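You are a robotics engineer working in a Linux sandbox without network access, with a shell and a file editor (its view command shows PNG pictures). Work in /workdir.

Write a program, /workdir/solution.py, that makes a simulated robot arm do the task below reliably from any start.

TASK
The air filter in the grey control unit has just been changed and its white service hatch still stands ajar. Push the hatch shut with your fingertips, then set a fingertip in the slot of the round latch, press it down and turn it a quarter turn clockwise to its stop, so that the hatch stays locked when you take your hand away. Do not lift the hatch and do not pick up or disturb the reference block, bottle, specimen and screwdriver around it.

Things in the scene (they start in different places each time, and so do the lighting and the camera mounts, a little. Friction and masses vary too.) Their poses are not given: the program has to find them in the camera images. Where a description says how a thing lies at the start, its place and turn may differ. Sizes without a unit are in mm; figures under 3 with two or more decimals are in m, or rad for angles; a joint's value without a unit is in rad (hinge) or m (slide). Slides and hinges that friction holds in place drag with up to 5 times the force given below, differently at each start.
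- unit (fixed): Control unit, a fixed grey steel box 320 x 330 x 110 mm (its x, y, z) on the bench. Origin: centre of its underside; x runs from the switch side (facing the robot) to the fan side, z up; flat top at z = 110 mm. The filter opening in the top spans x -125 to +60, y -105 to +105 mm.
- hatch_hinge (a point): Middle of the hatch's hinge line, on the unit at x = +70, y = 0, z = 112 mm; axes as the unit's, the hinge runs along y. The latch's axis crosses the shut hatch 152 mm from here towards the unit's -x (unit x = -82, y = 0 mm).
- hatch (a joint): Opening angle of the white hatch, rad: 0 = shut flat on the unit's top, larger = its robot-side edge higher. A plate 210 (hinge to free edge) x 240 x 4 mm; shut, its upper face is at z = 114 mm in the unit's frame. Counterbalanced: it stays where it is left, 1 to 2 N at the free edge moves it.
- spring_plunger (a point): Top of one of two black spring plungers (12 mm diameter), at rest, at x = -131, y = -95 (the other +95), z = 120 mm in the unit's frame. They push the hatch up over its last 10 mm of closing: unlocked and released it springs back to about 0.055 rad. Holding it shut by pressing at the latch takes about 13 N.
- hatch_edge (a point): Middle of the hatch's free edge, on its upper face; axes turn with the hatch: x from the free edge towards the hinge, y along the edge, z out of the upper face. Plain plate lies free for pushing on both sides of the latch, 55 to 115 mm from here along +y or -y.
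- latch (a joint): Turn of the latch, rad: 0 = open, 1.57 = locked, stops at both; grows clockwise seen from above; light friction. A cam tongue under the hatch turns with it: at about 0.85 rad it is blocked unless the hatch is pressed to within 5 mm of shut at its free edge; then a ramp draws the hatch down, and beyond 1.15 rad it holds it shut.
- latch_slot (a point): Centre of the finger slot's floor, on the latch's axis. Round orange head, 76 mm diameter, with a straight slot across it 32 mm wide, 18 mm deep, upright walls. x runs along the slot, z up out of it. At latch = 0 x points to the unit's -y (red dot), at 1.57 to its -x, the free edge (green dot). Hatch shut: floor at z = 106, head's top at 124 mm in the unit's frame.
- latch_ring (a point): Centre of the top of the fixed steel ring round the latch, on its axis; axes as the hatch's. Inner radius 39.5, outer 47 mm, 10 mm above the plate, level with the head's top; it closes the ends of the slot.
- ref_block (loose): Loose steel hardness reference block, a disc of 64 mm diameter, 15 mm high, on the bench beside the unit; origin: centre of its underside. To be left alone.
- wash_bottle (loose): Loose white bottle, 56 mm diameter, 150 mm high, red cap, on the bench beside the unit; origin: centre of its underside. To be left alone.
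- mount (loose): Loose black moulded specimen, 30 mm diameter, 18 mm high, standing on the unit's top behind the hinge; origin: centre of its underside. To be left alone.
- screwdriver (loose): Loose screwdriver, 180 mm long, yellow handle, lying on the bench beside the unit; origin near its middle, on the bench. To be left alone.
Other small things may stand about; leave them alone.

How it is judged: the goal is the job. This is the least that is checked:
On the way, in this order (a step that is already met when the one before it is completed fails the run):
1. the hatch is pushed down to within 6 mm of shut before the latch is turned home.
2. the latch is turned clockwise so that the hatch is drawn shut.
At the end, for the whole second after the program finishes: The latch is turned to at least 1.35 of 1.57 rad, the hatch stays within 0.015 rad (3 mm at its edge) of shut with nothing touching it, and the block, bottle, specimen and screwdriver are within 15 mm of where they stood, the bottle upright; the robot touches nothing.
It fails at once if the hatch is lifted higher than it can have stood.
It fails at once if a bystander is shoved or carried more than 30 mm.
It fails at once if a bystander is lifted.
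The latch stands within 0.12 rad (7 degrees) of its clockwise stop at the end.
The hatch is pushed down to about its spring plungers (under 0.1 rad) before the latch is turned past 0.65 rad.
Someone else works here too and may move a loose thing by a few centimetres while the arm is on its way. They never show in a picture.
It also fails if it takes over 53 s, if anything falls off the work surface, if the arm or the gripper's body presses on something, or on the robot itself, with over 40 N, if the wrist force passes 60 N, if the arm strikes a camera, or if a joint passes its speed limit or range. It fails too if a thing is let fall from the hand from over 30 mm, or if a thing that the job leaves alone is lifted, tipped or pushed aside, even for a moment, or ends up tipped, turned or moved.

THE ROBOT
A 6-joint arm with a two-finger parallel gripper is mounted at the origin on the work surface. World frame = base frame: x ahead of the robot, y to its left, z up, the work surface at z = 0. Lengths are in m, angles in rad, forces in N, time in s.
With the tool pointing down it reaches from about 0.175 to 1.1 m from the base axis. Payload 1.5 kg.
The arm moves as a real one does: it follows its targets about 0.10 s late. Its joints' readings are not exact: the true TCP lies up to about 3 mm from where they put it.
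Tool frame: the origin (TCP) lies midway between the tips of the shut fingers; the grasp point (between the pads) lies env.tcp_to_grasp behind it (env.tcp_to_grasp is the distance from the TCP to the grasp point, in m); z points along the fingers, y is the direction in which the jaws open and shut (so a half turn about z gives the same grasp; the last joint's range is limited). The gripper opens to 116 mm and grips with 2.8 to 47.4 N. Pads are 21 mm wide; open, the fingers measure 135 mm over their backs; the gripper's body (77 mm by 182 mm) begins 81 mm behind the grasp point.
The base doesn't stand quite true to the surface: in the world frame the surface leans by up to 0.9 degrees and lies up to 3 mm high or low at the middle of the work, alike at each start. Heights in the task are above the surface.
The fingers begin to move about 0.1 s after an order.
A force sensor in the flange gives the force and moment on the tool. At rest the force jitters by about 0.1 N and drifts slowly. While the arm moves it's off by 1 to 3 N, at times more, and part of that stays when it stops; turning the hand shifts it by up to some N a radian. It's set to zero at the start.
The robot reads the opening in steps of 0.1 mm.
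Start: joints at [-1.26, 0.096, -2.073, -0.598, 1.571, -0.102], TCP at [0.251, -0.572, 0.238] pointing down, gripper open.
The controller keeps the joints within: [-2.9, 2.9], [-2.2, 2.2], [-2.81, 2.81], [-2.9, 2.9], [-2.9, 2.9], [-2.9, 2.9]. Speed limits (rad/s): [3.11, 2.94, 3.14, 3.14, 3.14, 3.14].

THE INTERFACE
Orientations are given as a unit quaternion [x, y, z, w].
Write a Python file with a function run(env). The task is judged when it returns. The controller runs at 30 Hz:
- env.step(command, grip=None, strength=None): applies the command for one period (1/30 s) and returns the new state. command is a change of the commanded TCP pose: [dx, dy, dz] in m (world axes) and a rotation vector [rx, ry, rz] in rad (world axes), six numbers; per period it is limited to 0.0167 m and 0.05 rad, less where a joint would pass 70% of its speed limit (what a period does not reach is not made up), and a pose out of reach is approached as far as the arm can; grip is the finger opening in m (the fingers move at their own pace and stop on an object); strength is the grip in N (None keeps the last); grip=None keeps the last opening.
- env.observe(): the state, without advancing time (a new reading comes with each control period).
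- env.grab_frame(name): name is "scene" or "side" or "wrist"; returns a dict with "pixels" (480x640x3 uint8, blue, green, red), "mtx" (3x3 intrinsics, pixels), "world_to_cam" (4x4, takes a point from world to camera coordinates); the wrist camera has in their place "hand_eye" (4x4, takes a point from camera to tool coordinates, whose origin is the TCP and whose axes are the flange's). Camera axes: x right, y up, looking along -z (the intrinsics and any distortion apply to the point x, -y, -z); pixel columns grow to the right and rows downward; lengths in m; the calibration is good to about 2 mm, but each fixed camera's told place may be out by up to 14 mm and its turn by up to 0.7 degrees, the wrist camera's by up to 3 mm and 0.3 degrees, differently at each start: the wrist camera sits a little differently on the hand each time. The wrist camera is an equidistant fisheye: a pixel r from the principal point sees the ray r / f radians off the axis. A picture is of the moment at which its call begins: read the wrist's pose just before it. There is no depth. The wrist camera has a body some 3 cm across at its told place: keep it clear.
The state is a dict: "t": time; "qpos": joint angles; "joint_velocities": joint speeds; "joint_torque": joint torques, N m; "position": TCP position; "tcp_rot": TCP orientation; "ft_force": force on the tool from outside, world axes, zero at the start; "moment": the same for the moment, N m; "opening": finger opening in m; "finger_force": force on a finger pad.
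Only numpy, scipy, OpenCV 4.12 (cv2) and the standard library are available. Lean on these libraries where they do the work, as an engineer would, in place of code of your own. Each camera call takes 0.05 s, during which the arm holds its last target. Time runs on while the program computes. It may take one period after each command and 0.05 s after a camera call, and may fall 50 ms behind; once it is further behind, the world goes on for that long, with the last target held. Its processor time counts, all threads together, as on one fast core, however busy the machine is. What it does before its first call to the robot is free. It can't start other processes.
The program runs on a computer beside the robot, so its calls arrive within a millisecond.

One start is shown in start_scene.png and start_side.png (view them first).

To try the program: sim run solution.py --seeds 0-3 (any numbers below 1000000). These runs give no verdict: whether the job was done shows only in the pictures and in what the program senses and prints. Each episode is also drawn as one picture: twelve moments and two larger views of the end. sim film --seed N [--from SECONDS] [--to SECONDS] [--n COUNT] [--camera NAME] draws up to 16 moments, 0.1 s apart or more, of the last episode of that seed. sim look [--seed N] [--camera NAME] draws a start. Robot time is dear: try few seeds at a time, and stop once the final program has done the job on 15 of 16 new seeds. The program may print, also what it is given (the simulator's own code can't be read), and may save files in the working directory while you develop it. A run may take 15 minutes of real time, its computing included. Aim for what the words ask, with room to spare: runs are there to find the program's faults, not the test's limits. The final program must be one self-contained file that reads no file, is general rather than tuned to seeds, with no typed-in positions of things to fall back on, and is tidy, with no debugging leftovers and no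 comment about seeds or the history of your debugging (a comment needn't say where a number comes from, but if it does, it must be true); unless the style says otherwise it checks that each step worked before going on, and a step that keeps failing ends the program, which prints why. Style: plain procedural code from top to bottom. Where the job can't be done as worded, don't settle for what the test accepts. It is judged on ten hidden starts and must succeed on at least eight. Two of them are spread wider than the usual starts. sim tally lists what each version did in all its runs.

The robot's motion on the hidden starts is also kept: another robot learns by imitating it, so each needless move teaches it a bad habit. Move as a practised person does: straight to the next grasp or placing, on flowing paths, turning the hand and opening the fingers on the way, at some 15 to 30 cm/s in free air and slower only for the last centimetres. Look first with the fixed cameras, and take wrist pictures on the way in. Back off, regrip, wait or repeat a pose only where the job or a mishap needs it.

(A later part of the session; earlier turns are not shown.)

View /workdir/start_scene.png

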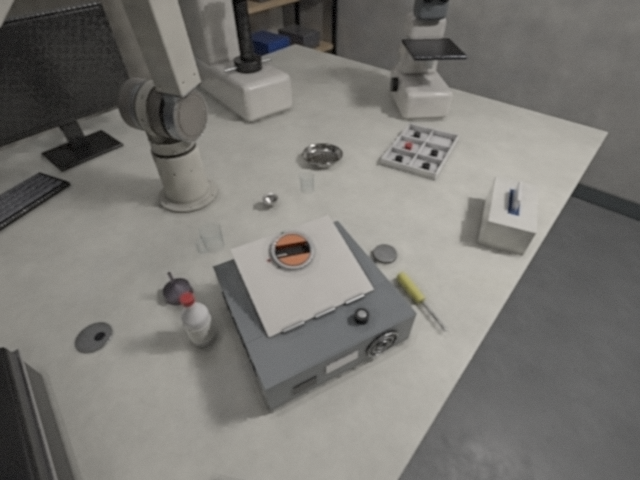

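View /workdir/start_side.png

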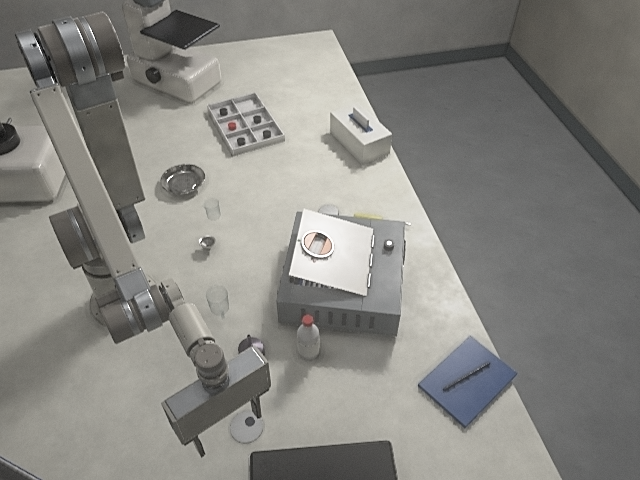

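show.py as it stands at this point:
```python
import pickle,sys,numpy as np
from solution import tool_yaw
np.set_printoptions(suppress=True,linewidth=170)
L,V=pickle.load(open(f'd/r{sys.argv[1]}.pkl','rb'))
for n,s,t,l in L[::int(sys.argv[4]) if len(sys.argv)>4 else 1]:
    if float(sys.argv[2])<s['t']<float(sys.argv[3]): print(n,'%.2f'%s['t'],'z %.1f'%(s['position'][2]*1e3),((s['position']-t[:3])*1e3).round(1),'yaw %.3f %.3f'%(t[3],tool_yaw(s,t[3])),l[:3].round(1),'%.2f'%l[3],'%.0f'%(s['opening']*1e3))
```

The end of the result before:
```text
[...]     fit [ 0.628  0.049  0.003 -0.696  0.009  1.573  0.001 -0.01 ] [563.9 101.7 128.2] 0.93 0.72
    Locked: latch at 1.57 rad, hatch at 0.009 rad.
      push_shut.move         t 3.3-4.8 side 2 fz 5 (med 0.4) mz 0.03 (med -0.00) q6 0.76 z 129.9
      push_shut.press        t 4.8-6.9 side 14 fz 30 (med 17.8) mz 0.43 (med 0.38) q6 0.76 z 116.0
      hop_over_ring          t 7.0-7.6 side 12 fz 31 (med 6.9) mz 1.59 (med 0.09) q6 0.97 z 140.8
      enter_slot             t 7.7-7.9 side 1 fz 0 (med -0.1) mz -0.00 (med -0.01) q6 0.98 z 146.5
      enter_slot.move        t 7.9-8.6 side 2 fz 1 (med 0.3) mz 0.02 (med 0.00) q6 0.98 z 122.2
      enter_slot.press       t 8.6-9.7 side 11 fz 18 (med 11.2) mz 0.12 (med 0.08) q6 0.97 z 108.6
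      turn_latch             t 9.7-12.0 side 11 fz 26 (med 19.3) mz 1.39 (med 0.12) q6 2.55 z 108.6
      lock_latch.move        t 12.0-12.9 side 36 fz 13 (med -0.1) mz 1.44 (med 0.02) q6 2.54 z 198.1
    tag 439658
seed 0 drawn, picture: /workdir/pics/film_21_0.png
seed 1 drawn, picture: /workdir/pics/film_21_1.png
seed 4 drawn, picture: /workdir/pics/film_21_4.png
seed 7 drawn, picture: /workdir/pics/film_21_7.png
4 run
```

```bash
cd /workdir; python3 show.py 442700 9.9 11.4; echo; python3 show.py 439658 4.7 8.0; echo;  python3 show.py 439658 11.6 12.7
```

View /workdir/pics/film_21_0.png

```text
turn_latch 9.92 z 107.2 [3.8 0.2 1.2] yaw -0.985 -0.935 [ 2.5  2.2 17.1] 0.09 42
turn_latch 9.95 z 107.3 [3.8 0.2 1.2] yaw -0.998 -0.952 [ 3.4  1.8 16.5] 0.09 42
turn_latch 9.98 z 107.3 [3.8 0.3 1.2] yaw -1.010 -0.968 [ 2.2  2.5 16.3] 0.22 42
turn_latch 10.02 z 107.2 [3.8 0.3 1.2] yaw -1.021 -0.981 [-1.7  3.6 18.9] 0.43 42
turn_latch 10.05 z 107.2 [3.7 0.4 1.2] yaw -1.031 -0.994 [-2.3  3.5 20.4] 0.48 42
turn_latch 10.08 z 107.2 [3.7 0.4 1.1] yaw -1.041 -1.006 [-3.   2.9 20.3] 0.49 42
turn_latch 10.12 z 107.2 [3.7 0.4 1.1] yaw -1.051 -1.017 [-4.4  3.1 20.2] 0.47 42
turn_latch 10.15 z 107.2 [3.7 0.4 1. ] yaw -1.061 -1.028 [-4.2  3.2 20.9] 0.49 42
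turn_latch 10.18 z 107.2 [3.7 0.4 1. ] yaw -1.071 -1.038 [-3.4  3.8 18.4] 0.42 42
turn_latch 10.22 z 107.3 [3.7 0.4 1.1] yaw -1.081 -1.049 [-3.5  2.6 16. ] 0.40 42
turn_latch 10.25 z 107.3 [3.8 0.4 1.2] yaw -1.091 -1.059 [-2.9  2.7 15.4] 0.38 42
turn_latch 10.28 z 107.3 [3.7 0.5 1.2] yaw -1.101 -1.069 [-1.2  2.5 15.6] 0.36 42
turn_latch 10.32 z 107.3 [3.7 0.5 1.2] yaw -1.111 -1.079 [-1.6  2.8 15.7] 0.35 42
turn_latch 10.35 z 107.3 [3.7 0.5 1.2] yaw -1.121 -1.089 [-2.4  2.5 16.3] 0.37 42
turn_latch 10.38 z 107.4 [3.7 0.4 1.2] yaw -1.131 -1.098 [-1.   0.5 15.6] 0.51 42
turn_latch 10.42 z 107.4 [3.7 0.2 1.3] yaw -1.141 -1.108 [-0.1 -3.  14.8] 0.63 42
turn_latch 10.45 z 107.4 [3.7 0.  1.3] yaw -1.151 -1.118 [ 1.4 -4.2 15.6] 0.68 42
turn_latch 10.48 z 107.4 [ 3.7 -0.2  1.4] yaw -1.161 -1.128 [ 2.6 -5.8 15.4] 0.76 42
turn_latch 10.52 z 107.5 [ 3.7 -0.4  1.4] yaw -1.171 -1.137 [ 3.1 -7.9 14.8] 0.80 42
turn_latch 10.55 z 107.5 [ 3.7 -0.6  1.5] yaw -1.181 -1.147 [ 3.6 -9.5 14.2] 0.86 42
turn_latch 10.58 z 107.5 [ 3.7 -0.9  1.2] yaw -1.147 -1.156 [  3.  -10.5  14.1] 0.87 42
lock_latch.move 10.62 z 107.6 [ 3.7 -0.9  0.5] yaw -1.147 -1.158 [  3.1 -10.2  14.1] 0.89 42
lock_latch.move 10.65 z 107.6 [ 3.7 -0.9 -0.8] yaw -1.147 -1.155 [  2.7 -10.3  13.6] 0.52 42
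lock_latch.move 10.68 z 107.9 [ 3.7 -0.9 -2.6] yaw -1.147 -1.152 [  3.  -11.1   6.3] 0.33 42
lock_latch.move 10.72 z 108.4 [ 3.5 -1.  -4.8] yaw -1.147 -1.150 [ 11.1 -12.6  -9.2] 0.18 42
lock_latch.move 10.75 z 109.0 [ 3.  -1.1 -7.4] yaw -1.147 -1.148 [ 20.9 -15.3 -18.5] 0.30 42
lock_latch.move 10.78 z 110.2 [ 2.3 -1.4 -9.9] yaw -1.147 -1.147 [ 24.5 -17.4 -23.2] 0.42 42
lock_latch.move 10.82 z 111.8 [  1.5  -1.7 -12.3] yaw -1.147 -1.146 [ 27.8 -21.1 -29.2] 0.55 42
lock_latch.move 10.85 z 114.0 [  0.5  -2.1 -14.6] yaw -1.147 -1.145 [ 31.6 -25.6 -34.7] 0.72 42
lock_latch.move 10.88 z 116.8 [ -0.5  -2.6 -16.6] yaw -1.147 -1.145 [ 33.6 -30.7 -39.6] 0.87 42
lock_latch.move 10.92 z 120.0 [ -1.4  -2.9 -18.3] yaw -1.147 -1.145 [ 30.8 -31.6 -38.6] 0.92 42
lock_latch.move 10.95 z 123.7 [ -2.3  -2.9 -19.8] yaw -1.147 -1.145 [ 27.  -30.4 -36.7] 0.83 42
lock_latch.move 10.98 z 127.6 [ -3.3   0.2 -21.3] yaw -1.147 -1.145 [ 0.6 -2.2  1.6] -0.08 42
lock_latch.move 11.02 z 131.8 [ -4.7   0.6 -22.5] yaw -1.147 -1.145 [-0.6 -4.2 -0.7] -0.07 42
lock_latch.move 11.05 z 136.7 [ -5.3   0.7 -23. ] yaw -1.147 -1.145 [-0.8 -4.5  0.3] -0.07 42
lock_latch.move 11.08 z 142.2 [ -5.4   0.7 -22.9] yaw -1.147 -1.145 [-1.2 -4.8  1.2] -0.08 42
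lock_latch.move 11.12 z 147.9 [ -5.2   0.7 -22.5] yaw -1.147 -1.145 [ 0.6 -4.9  0.3] -0.07 42
lock_latch.move 11.15 z 153.6 [ -4.9   0.6 -21.9] yaw -1.147 -1.145 [ 1.  -5.3 -0. ] -0.06 42
lock_latch.move 11.18 z 159.1 [ -4.6   0.6 -21.3] yaw -1.147 -1.145 [ 0.1 -4.3  0.5] -0.06 42
lock_latch.move 11.22 z 164.6 [ -4.3   0.5 -20.4] yaw -1.147 -1.145 [ 0.2 -4.6  0.6] -0.08 42
lock_latch.move 11.25 z 169.9 [ -4.    0.5 -19.4] yaw -1.147 -1.145 [ 0.9 -4.4  0.4] -0.08 42
lock_latch.move 11.28 z 174.9 [ -3.8   0.5 -18.3] yaw -1.147 -1.145 [ 0.6 -5.   0.6] -0.08 42
lock_latch.move 11.32 z 179.7 [ -3.6   0.4 -17.1] yaw -1.147 -1.145 [ 0.6 -2.8  1.1] -0.07 42
lock_latch.move 11.35 z 184.0 [ -3.4   0.4 -15.7] yaw -1.147 -1.145 [ 1.1 -4.1 -0.2] -0.07 42
lock_latch.move 11.38 z 188.0 [ -3.2   0.4 -14.1] yaw -1.147 -1.145 [ 0.8 -4.4  1.4] -0.08 42

push_shut.move 4.73 z 131.7 [ 0.8 -3.1  4.6] yaw -0.695 -0.699 [ 0.2 -0.8  1.6] -0.06 116
push_shut.move 4.77 z 129.9 [ 0.5 -2.7  3.6] yaw -0.695 -0.699 [-0.6 -0.3  1. ] -0.06 116
push_shut.press 4.80 z 128.3 [ 0.2 -2.3  2.8] yaw -0.695 -0.698 [-0.6 -0.8  2. ] -0.05 116
push_shut.press 4.83 z 127.1 [-0.  -2.   2.3] yaw -0.695 -0.698 [-0.2 -0.2  1.5] -0.03 116
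push_shut.press 4.87 z 126.2 [-0.1 -1.6  2.2] yaw -0.695 -0.697 [-0.2 -0.2  1. ] -0.03 116
push_shut.press 4.90 z 125.6 [-0.  -1.5  2.3] yaw -0.695 -0.697 [-1.7 -3.2  3.3] 0.02 116
push_shut.press 4.93 z 125.2 [ 0.2 -1.3  2.6] yaw -0.695 -0.697 [-2.1 -3.1  3.5] 0.04 116
push_shut.press 4.97 z 124.8 [ 0.3 -1.1  2.9] yaw -0.695 -0.696 [-2.8 -2.9  4.8] 0.06 116
push_shut.press 5.00 z 124.3 [ 0.5 -1.   3.1] yaw -0.695 -0.696 [-3.5 -2.9  6.3] 0.10 116
push_shut.press 5.03 z 123.8 [ 0.6 -0.9  3.2] yaw -0.695 -0.696 [-3.8 -3.3  6.3] 0.11 116
push_shut.press 5.07 z 123.2 [ 0.6 -0.8  3.2] yaw -0.695 -0.696 [-4.7 -3.7  6.7] 0.09 116
push_shut.press 5.10 z 122.6 [ 0.7 -0.8  3.2] yaw -0.695 -0.696 [-5.  -2.8  7.8] 0.14 116
push_shut.press 5.13 z 122.0 [ 0.7 -0.8  3.1] yaw -0.695 -0.696 [-5.6 -3.6  8.5] 0.15 116
push_shut.press 5.17 z 121.5 [ 0.7 -0.7  3. ] yaw -0.695 -0.696 [-6.  -3.5  8.6] 0.19 116
push_shut.press 5.20 z 121.0 [ 0.8 -0.7  3. ] yaw -0.695 -0.696 [-6.6 -3.3  9.4] 0.21 116
push_shut.press 5.23 z 120.5 [ 0.8 -0.7  2.9] yaw -0.695 -0.696 [-7.  -3.6  9.6] 0.21 116
push_shut.press 5.27 z 120.1 [ 0.9 -0.7  2.9] yaw -0.695 -0.696 [-7.1 -3.7 10.8] 0.22 116
push_shut.press 5.30 z 119.8 [ 0.9 -0.6  2.8] yaw -0.695 -0.696 [-7.8 -3.8 10.6] 0.24 116
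push_shut.press 5.33 z 119.4 [ 1.  -0.6  2.8] yaw -0.695 -0.696 [-8.2 -3.8 11.2] 0.24 116
push_shut.press 5.37 z 119.1 [ 1.  -0.6  2.8] yaw -0.695 -0.696 [-8.3 -3.7 11.4] 0.24 116
push_shut.press 5.40 z 118.8 [ 1.1 -0.6  2.8] yaw -0.695 -0.696 [-8.  -3.5 11.8] 0.29 116
push_shut.press 5.43 z 118.6 [ 1.1 -0.5  2.8] yaw -0.695 -0.696 [-7.9 -3.2 12.1] 0.27 116
push_shut.press 5.47 z 118.4 [ 1.2 -0.5  2.8] yaw -0.695 -0.696 [-8.2 -3.  12.4] 0.28 116
push_shut.press 5.50 z 118.2 [ 1.3 -0.5  2.8] yaw -0.695 -0.696 [-9.  -3.1 12.6] 0.29 116
push_shut.press 5.53 z 118.0 [ 1.3 -0.5  2.9] yaw -0.695 -0.696 [-9.  -2.9 13.4] 0.28 116
push_shut.press 5.57 z 117.8 [ 1.4 -0.5  2.9] yaw -0.695 -0.696 [-9.3 -2.7 13.1] 0.29 116
push_shut.press 5.60 z 117.7 [ 1.5 -0.5  2.9] yaw -0.695 -0.696 [-9.4 -2.7 13.4] 0.28 116
push_shut.press 5.63 z 117.5 [ 1.6 -0.5  2.9] yaw -0.695 -0.696 [-9.4 -3.1 13.5] 0.29 116
push_shut.press 5.67 z 117.4 [ 1.6 -0.5  3. ] yaw -0.695 -0.696 [-8.9 -3.4 13.8] 0.29 116
push_shut.press 5.70 z 117.3 [ 1.7 -0.5  3. ] yaw -0.695 -0.696 [-8.7 -3.2 14. ] 0.32 116
push_shut.press 5.73 z 117.3 [ 1.8 -0.4  3.1] yaw -0.695 -0.696 [-9.9 -3.5 16. ] 0.33 116
push_shut.press 5.77 z 117.2 [ 1.9 -0.4  3.1] yaw -0.695 -0.696 [-10.3  -3.6  16.7] 0.36 116
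push_shut.press 5.80 z 117.2 [ 1.9 -0.4  3.2] yaw -0.695 -0.696 [-10.5  -3.4  16.8] 0.36 116
push_shut.press 5.83 z 117.1 [ 2.  -0.4  3.3] yaw -0.695 -0.696 [-11.   -3.3  17.3] 0.39 116
push_shut.press 5.87 z 117.1 [ 2.1 -0.4  3.4] yaw -0.695 -0.696 [-10.6  -3.4  17.8] 0.39 116
push_shut.press 5.90 z 117.0 [ 2.2 -0.4  3.5] yaw -0.695 -0.696 [-11.1  -3.5  18.3] 0.39 116
push_shut.press 5.93 z 117.0 [ 2.3 -0.3  3.6] yaw -0.695 -0.696 [-11.6  -3.7  18.6] 0.40 116
push_shut.press 5.97 z 117.0 [ 2.4 -0.3  3.7] yaw -0.695 -0.696 [-11.4  -3.5  19.3] 0.38 116
push_shut.press 6.00 z 116.9 [ 2.5 -0.3  3.8] yaw -0.695 -0.696 [-11.5  -3.7  19.3] 0.41 116
push_shut.press 6.03 z 116.9 [ 2.6 -0.3  3.9] yaw -0.695 -0.696 [-11.8  -4.1  20.3] 0.41 116
push_shut.press 6.07 z 116.9 [ 2.7 -0.3  4. ] yaw -0.695 -0.696 [-12.   -3.8  20.5] 0.42 116
push_shut.press 6.10 z 116.8 [ 2.8 -0.2  4.1] yaw -0.695 -0.696 [-12.4  -4.2  21.1] 0.41 116
push_shut.press 6.13 z 116.8 [ 2.9 -0.2  4.2] yaw -0.695 -0.696 [-12.1  -3.8  21.2] 0.42 116
push_shut.press 6.17 z 116.8 [ 3.  -0.2  4.3] yaw -0.695 -0.696 [-12.1  -3.8  21.4] 0.42 116
push_shut.press 6.20 z 116.7 [ 3.1 -0.2  4.4] yaw -0.695 -0.696 [-12.2  -3.8  21.8] 0.42 116
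push_shut.press 6.23 z 116.7 [ 3.2 -0.2  4.5] yaw -0.695 -0.696 [-12.6  -3.9  22.2] 0.40 116
push_shut.press 6.27 z 116.6 [ 3.3 -0.1  4.6] yaw -0.695 -0.696 [-12.3  -4.2  22.9] 0.42 116
push_shut.press 6.30 z 116.6 [ 3.4 -0.1  4.7] yaw -0.695 -0.696 [-12.7  -4.   23.2] 0.43 116
push_shut.press 6.33 z 116.6 [ 3.5 -0.1  4.8] yaw -0.695 -0.696 [-12.7  -4.   23.4] 0.42 116
push_shut.press 6.37 z 116.5 [ 3.6 -0.1  4.9] yaw -0.695 -0.696 [-12.6  -3.8  23.8] 0.42 116
push_shut.press 6.40 z 116.5 [ 3.7 -0.1  5. ] yaw -0.695 -0.696 [-12.8  -4.1  24.1] 0.42 116
push_shut.press 6.43 z 116.5 [ 3.8 -0.   5.1] yaw -0.695 -0.696 [-12.7  -4.2  24.6] 0.43 116
push_shut.press 6.47 z 116.5 [ 4.  -0.   5.2] yaw -0.695 -0.696 [-12.7  -4.5  25.1] 0.40 116
push_shut.press 6.50 z 116.4 [4.1 0.  5.3] yaw -0.695 -0.696 [-12.6  -4.6  25.5] 0.42 116
push_shut.press 6.53 z 116.4 [4.2 0.  5.4] yaw -0.695 -0.696 [-12.9  -4.4  25.6] 0.42 116
push_shut.press 6.57 z 116.4 [4.3 0.1 5.5] yaw -0.695 -0.696 [-12.8  -4.5  25.8] 0.42 116
push_shut.press 6.60 z 116.3 [4.4 0.1 5.6] yaw -0.695 -0.696 [-12.6  -4.7  26.6] 0.41 116
push_shut.press 6.63 z 116.3 [4.5 0.1 5.7] yaw -0.695 -0.696 [-12.4  -4.3  27.3] 0.41 116
push_shut.press 6.67 z 116.3 [4.6 0.1 5.8] yaw -0.695 -0.696 [-12.3  -4.4  27.2] 0.41 116
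push_shut.press 6.70 z 116.2 [4.7 0.2 5.9] yaw -0.695 -0.696 [-12.4  -4.6  27.6] 0.40 116
push_shut.press 6.73 z 116.2 [4.8 0.2 6. ] yaw -0.695 -0.696 [-12.3  -4.6  27.6] 0.42 116
push_shut.press 6.77 z 116.2 [4.9 0.2 6.1] yaw -0.695 -0.696 [-12.6  -4.5  27.9] 0.40 116
push_shut.press 6.80 z 116.1 [5.  0.2 6.2] yaw -0.695 -0.696 [-12.6  -4.7  28.1] 0.42 116
push_shut.press 6.83 z 116.1 [5.1 0.3 6.3] yaw -0.695 -0.696 [-12.4  -4.6  28.1] 0.42 116
push_shut.press 6.87 z 116.1 [5.2 0.3 6.4] yaw -0.695 -0.696 [-12.5  -3.9  29.2] 0.40 116
push_shut.press 6.90 z 116.0 [5.3 0.3 6.5] yaw -0.695 -0.696 [-12.   -3.8  29.6] 0.40 116
push_shut.press 6.93 z 116.0 [5.4 0.3 6.6] yaw -0.695 -0.696 [-11.8  -3.6  30.1] 0.38 116
hop_over_ring 6.97 z 116.0 [5.4 0.3 6.3] yaw -0.697 -0.696 [-11.8  -2.9  30.9] 0.40 116
hop_over_ring 7.00 z 116.0 [5.3 0.3 5.4] yaw -0.702 -0.696 [-11.4  -2.9  30.7] 0.39 116
hop_over_ring 7.03 z 116.0 [5.1 0.2 4. ] yaw -0.710 -0.696 [-11.6  -2.6  31. ] 0.40 116
hop_over_ring 7.07 z 116.0 [4.9 0.2 2.2] yaw -0.720 -0.696 [-10.9  -3.2  30.6] 1.33 116
hop_over_ring 7.10 z 115.9 [ 4.5  0.2 -0.1] yaw -0.733 -0.700 [-11.2  -0.8  29.6] 1.59 116
hop_over_ring 7.13 z 116.2 [ 4.2  0.2 -2.3] yaw -0.747 -0.710 [-3.5  1.7 22.5] 1.25 116
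hop_over_ring 7.17 z 116.6 [ 3.3  0.5 -4.6] yaw -0.762 -0.723 [ 1.8  4.2 14.2] 0.52 116
hop_over_ring 7.20 z 117.3 [ 2.1  0.8 -6.9] yaw -0.779 -0.738 [ 3.7  5.6 11.3] 0.07 116
hop_over_ring 7.23 z 118.3 [ 0.6  0.7 -8.9] yaw -0.796 -0.752 [2.6 5.2 9.9] 0.07 116
hop_over_ring 7.27 z 119.6 [ -0.8   0.5 -10.6] yaw -0.813 -0.767 [2.8 5.  7.6] 0.10 116
hop_over_ring 7.30 z 121.3 [ -2.2   0.4 -11.9] yaw -0.830 -0.783 [2.  4.3 6.2] 0.11 116
hop_over_ring 7.33 z 123.2 [ -3.5   0.3 -12.9] yaw -0.847 -0.799 [1.2 2.6 2.4] 0.10 116
hop_over_ring 7.37 z 125.3 [ -4.5   0.1 -13.6] yaw -0.862 -0.816 [-0.6  1.6  0.9] 0.04 116
hop_over_ring 7.40 z 127.5 [ -5.4  -0.3 -13.9] yaw -0.876 -0.832 [-0.1  0.1 -1. ] 0.01 116
hop_over_ring 7.43 z 129.8 [ -5.8  -0.4 -13.7] yaw -0.889 -0.848 [ 0.7 -0.8 -0.2] -0.01 116
hop_over_ring 7.47 z 132.4 [ -5.9  -0.4 -13. ] yaw -0.899 -0.863 [ 0.3 -0.7 -0.3] -0.00 116
hop_over_ring 7.50 z 134.8 [ -5.7  -0.4 -12. ] yaw -0.907 -0.876 [-0.5 -0.6 -0.2] -0.01 116
hop_over_ring 7.53 z 137.2 [ -5.3  -0.4 -10.5] yaw -0.912 -0.888 [-0.1 -0.8 -0.1] -0.03 116
hop_over_ring 7.57 z 139.2 [-4.9 -0.4 -8.8] yaw -0.914 -0.897 [ 0.3 -0.6  0.8] -0.00 114
hop_over_ring 7.60 z 140.8 [-4.4 -0.4 -7.2] yaw -0.914 -0.904 [0.4 0.4 0.6] -0.01 112
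enter_slot 7.68 z 143.8 [-3.1 -0.4 -4.2] yaw -0.914 -0.911 [0.  0.  0.1] -0.01 102
enter_slot 7.72 z 144.6 [-2.6 -0.4 -3.4] yaw -0.914 -0.912 [-0.1 -0.   0.1] -0.02 98
enter_slot 7.75 z 145.1 [-2.1 -0.4 -2.8] yaw -0.914 -0.913 [ 0.   0.2 -0.5] -0.03 93
enter_slot 7.78 z 145.6 [-1.8 -0.4 -2.4] yaw -0.914 -0.913 [ 0.6 -0.1 -0.5] -0.01 89
enter_slot 7.82 z 145.9 [-1.6 -0.4 -2.1] yaw -0.914 -0.913 [ 0.5  0.6 -0.1] -0.01 85
enter_slot 7.85 z 146.2 [-1.4 -0.4 -1.8] yaw -0.914 -0.914 [ 0.4  0.1 -0.4] -0.00 80
enter_slot 7.88 z 146.5 [-1.1 -0.4 -1.4] yaw -0.914 -0.914 [-0.2 -0.1  0.2] -0.02 76
enter_slot.move 7.92 z 146.8 [-1.  -0.4 -1. ] yaw -0.914 -0.914 [-0.5 -0.3  0.1] 0.01 72
enter_slot.move 7.95 z 147.1 [-0.8 -0.4 -0.2] yaw -0.914 -0.914 [-0.7 -0.3  0.2] -0.00 67
enter_slot.move 7.98 z 147.4 [-0.6 -0.4  0.8] yaw -0.913 -0.914 [-0.  -0.6  0.2] -0.01 63

turn_latch 11.62 z 108.4 [4.4 0.4 2. ] yaw -2.415 -2.382 [-1.3 -3.2 18.3] 0.46 42
turn_latch 11.65 z 108.4 [4.4 0.4 1.9] yaw -2.425 -2.392 [-1.5 -2.2 18.4] 0.44 42
turn_latch 11.68 z 108.4 [4.4 0.4 1.9] yaw -2.435 -2.402 [-2.1 -2.6 18.6] 0.42 42
turn_latch 11.72 z 108.4 [4.4 0.4 1.9] yaw -2.445 -2.412 [-2.  -3.4 18.8] 0.43 42
turn_latch 11.75 z 108.4 [4.4 0.4 1.9] yaw -2.455 -2.422 [-2.2 -2.9 18.8] 0.45 42
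turn_latch 11.78 z 108.4 [4.4 0.4 1.9] yaw -2.465 -2.432 [-2.  -2.9 17.8] 0.43 42
turn_latch 11.82 z 108.4 [4.4 0.4 1.9] yaw -2.475 -2.442 [-2.7 -2.6 18.3] 0.44 42
turn_latch 11.85 z 108.4 [4.4 0.4 1.9] yaw -2.485 -2.451 [-2.6 -2.7 17.9] 0.42 42
turn_latch 11.88 z 108.5 [4.4 0.5 2. ] yaw -2.495 -2.461 [ 0.1 -0.7 16.1] 0.54 42
turn_latch 11.92 z 108.5 [4.5 0.6 2.1] yaw -2.505 -2.471 [ 4.4  0.2 15.3] 0.68 42
turn_latch 11.95 z 108.6 [4.6 0.6 2.1] yaw -2.515 -2.480 [ 3.6  0.2 13.9] 0.99 42
turn_latch 11.98 z 108.6 [4.6 0.6 1.8] yaw -2.480 -2.487 [ 4.6  0.1 13.5] 1.39 42
lock_latch.move 12.02 z 108.6 [4.6 0.6 1.1] yaw -2.480 -2.488 [ 4.6  0.1 13.4] 1.44 42
lock_latch.move 12.05 z 108.7 [ 4.6  0.6 -0.3] yaw -2.480 -2.485 [ 4.6  0.2 12.3] 1.09 42
lock_latch.move 12.08 z 108.9 [ 4.6  0.6 -2.1] yaw -2.480 -2.482 [ 4.5 -0.6  9.6] 0.86 42
lock_latch.move 12.12 z 109.5 [ 4.6  0.6 -4.1] yaw -2.480 -2.479 [ 5.5 -0.1  2.9] 0.71 42
lock_latch.move 12.15 z 110.2 [ 4.3  0.6 -6.6] yaw -2.480 -2.478 [ 19.7   0.8 -12.9] 0.67 42
lock_latch.move 12.18 z 111.3 [ 3.5  1.1 -9.2] yaw -2.480 -2.477 [ 19.8   4.1 -13.7] 0.66 42
lock_latch.move 12.22 z 112.8 [  2.7   1.7 -11.8] yaw -2.480 -2.476 [ 23.9   7.9 -17.3] 0.75 42
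lock_latch.move 12.25 z 114.9 [  1.7   2.3 -14.2] yaw -2.480 -2.475 [ 26.2  11.4 -21.7] 0.86 42
lock_latch.move 12.28 z 117.5 [  0.6   2.9 -16.4] yaw -2.480 -2.475 [ 29.1  15.8 -26.9] 0.95 42
lock_latch.move 12.32 z 120.5 [ -0.6   3.6 -18.4] yaw -2.480 -2.474 [ 30.6  18.4 -30.4] 1.00 42
lock_latch.move 12.35 z 123.9 [ -1.8   4.2 -20.2] yaw -2.480 -2.474 [ 27.4  21.1 -29.6] 0.91 42
lock_latch.move 12.38 z 127.7 [ -2.9   4.3 -21.6] yaw -2.480 -2.474 [ 20.7  18.7 -25.5] 0.69 42
lock_latch.move 12.42 z 131.9 [ -4.    0.6 -22.9] yaw -2.480 -2.474 [ 1.5 -3.9  0.1] 0.00 42
lock_latch.move 12.45 z 136.6 [ -5.1   0.5 -23.6] yaw -2.480 -2.474 [-0.4 -3.4  0.8] 0.01 42
lock_latch.move 12.48 z 141.9 [ -5.5   0.5 -23.7] yaw -2.480 -2.474 [-1.1 -2.9 -0.9] -0.00 42
lock_latch.move 12.52 z 147.6 [ -5.4   0.5 -23.3] yaw -2.480 -2.474 [-0.5 -2.9 -0.1] 0.00 42
lock_latch.move 12.55 z 153.4 [ -5.2   0.5 -22.7] yaw -2.480 -2.474 [-0.5 -2.5 -0.7] 0.01 42
lock_latch.move 12.58 z 159.0 [ -4.9   0.5 -21.9] yaw -2.480 -2.474 [-0.4 -3.3 -1. ] -0.01 42
lock_latch.move 12.62 z 164.6 [ -4.6   0.5 -21. ] yaw -2.480 -2.474 [ 0.8 -2.3 -0.2] -0.01 42
lock_latch.move 12.65 z 169.9 [ -4.3   0.6 -20. ] yaw -2.480 -2.474 [-0.1 -1.6  0.4] 0.01 42
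lock_latch.move 12.68 z 174.9 [ -4.1   0.6 -18.9] yaw -2.480 -2.474 [ 0.3 -1.5  0. ] 0.01 42
```

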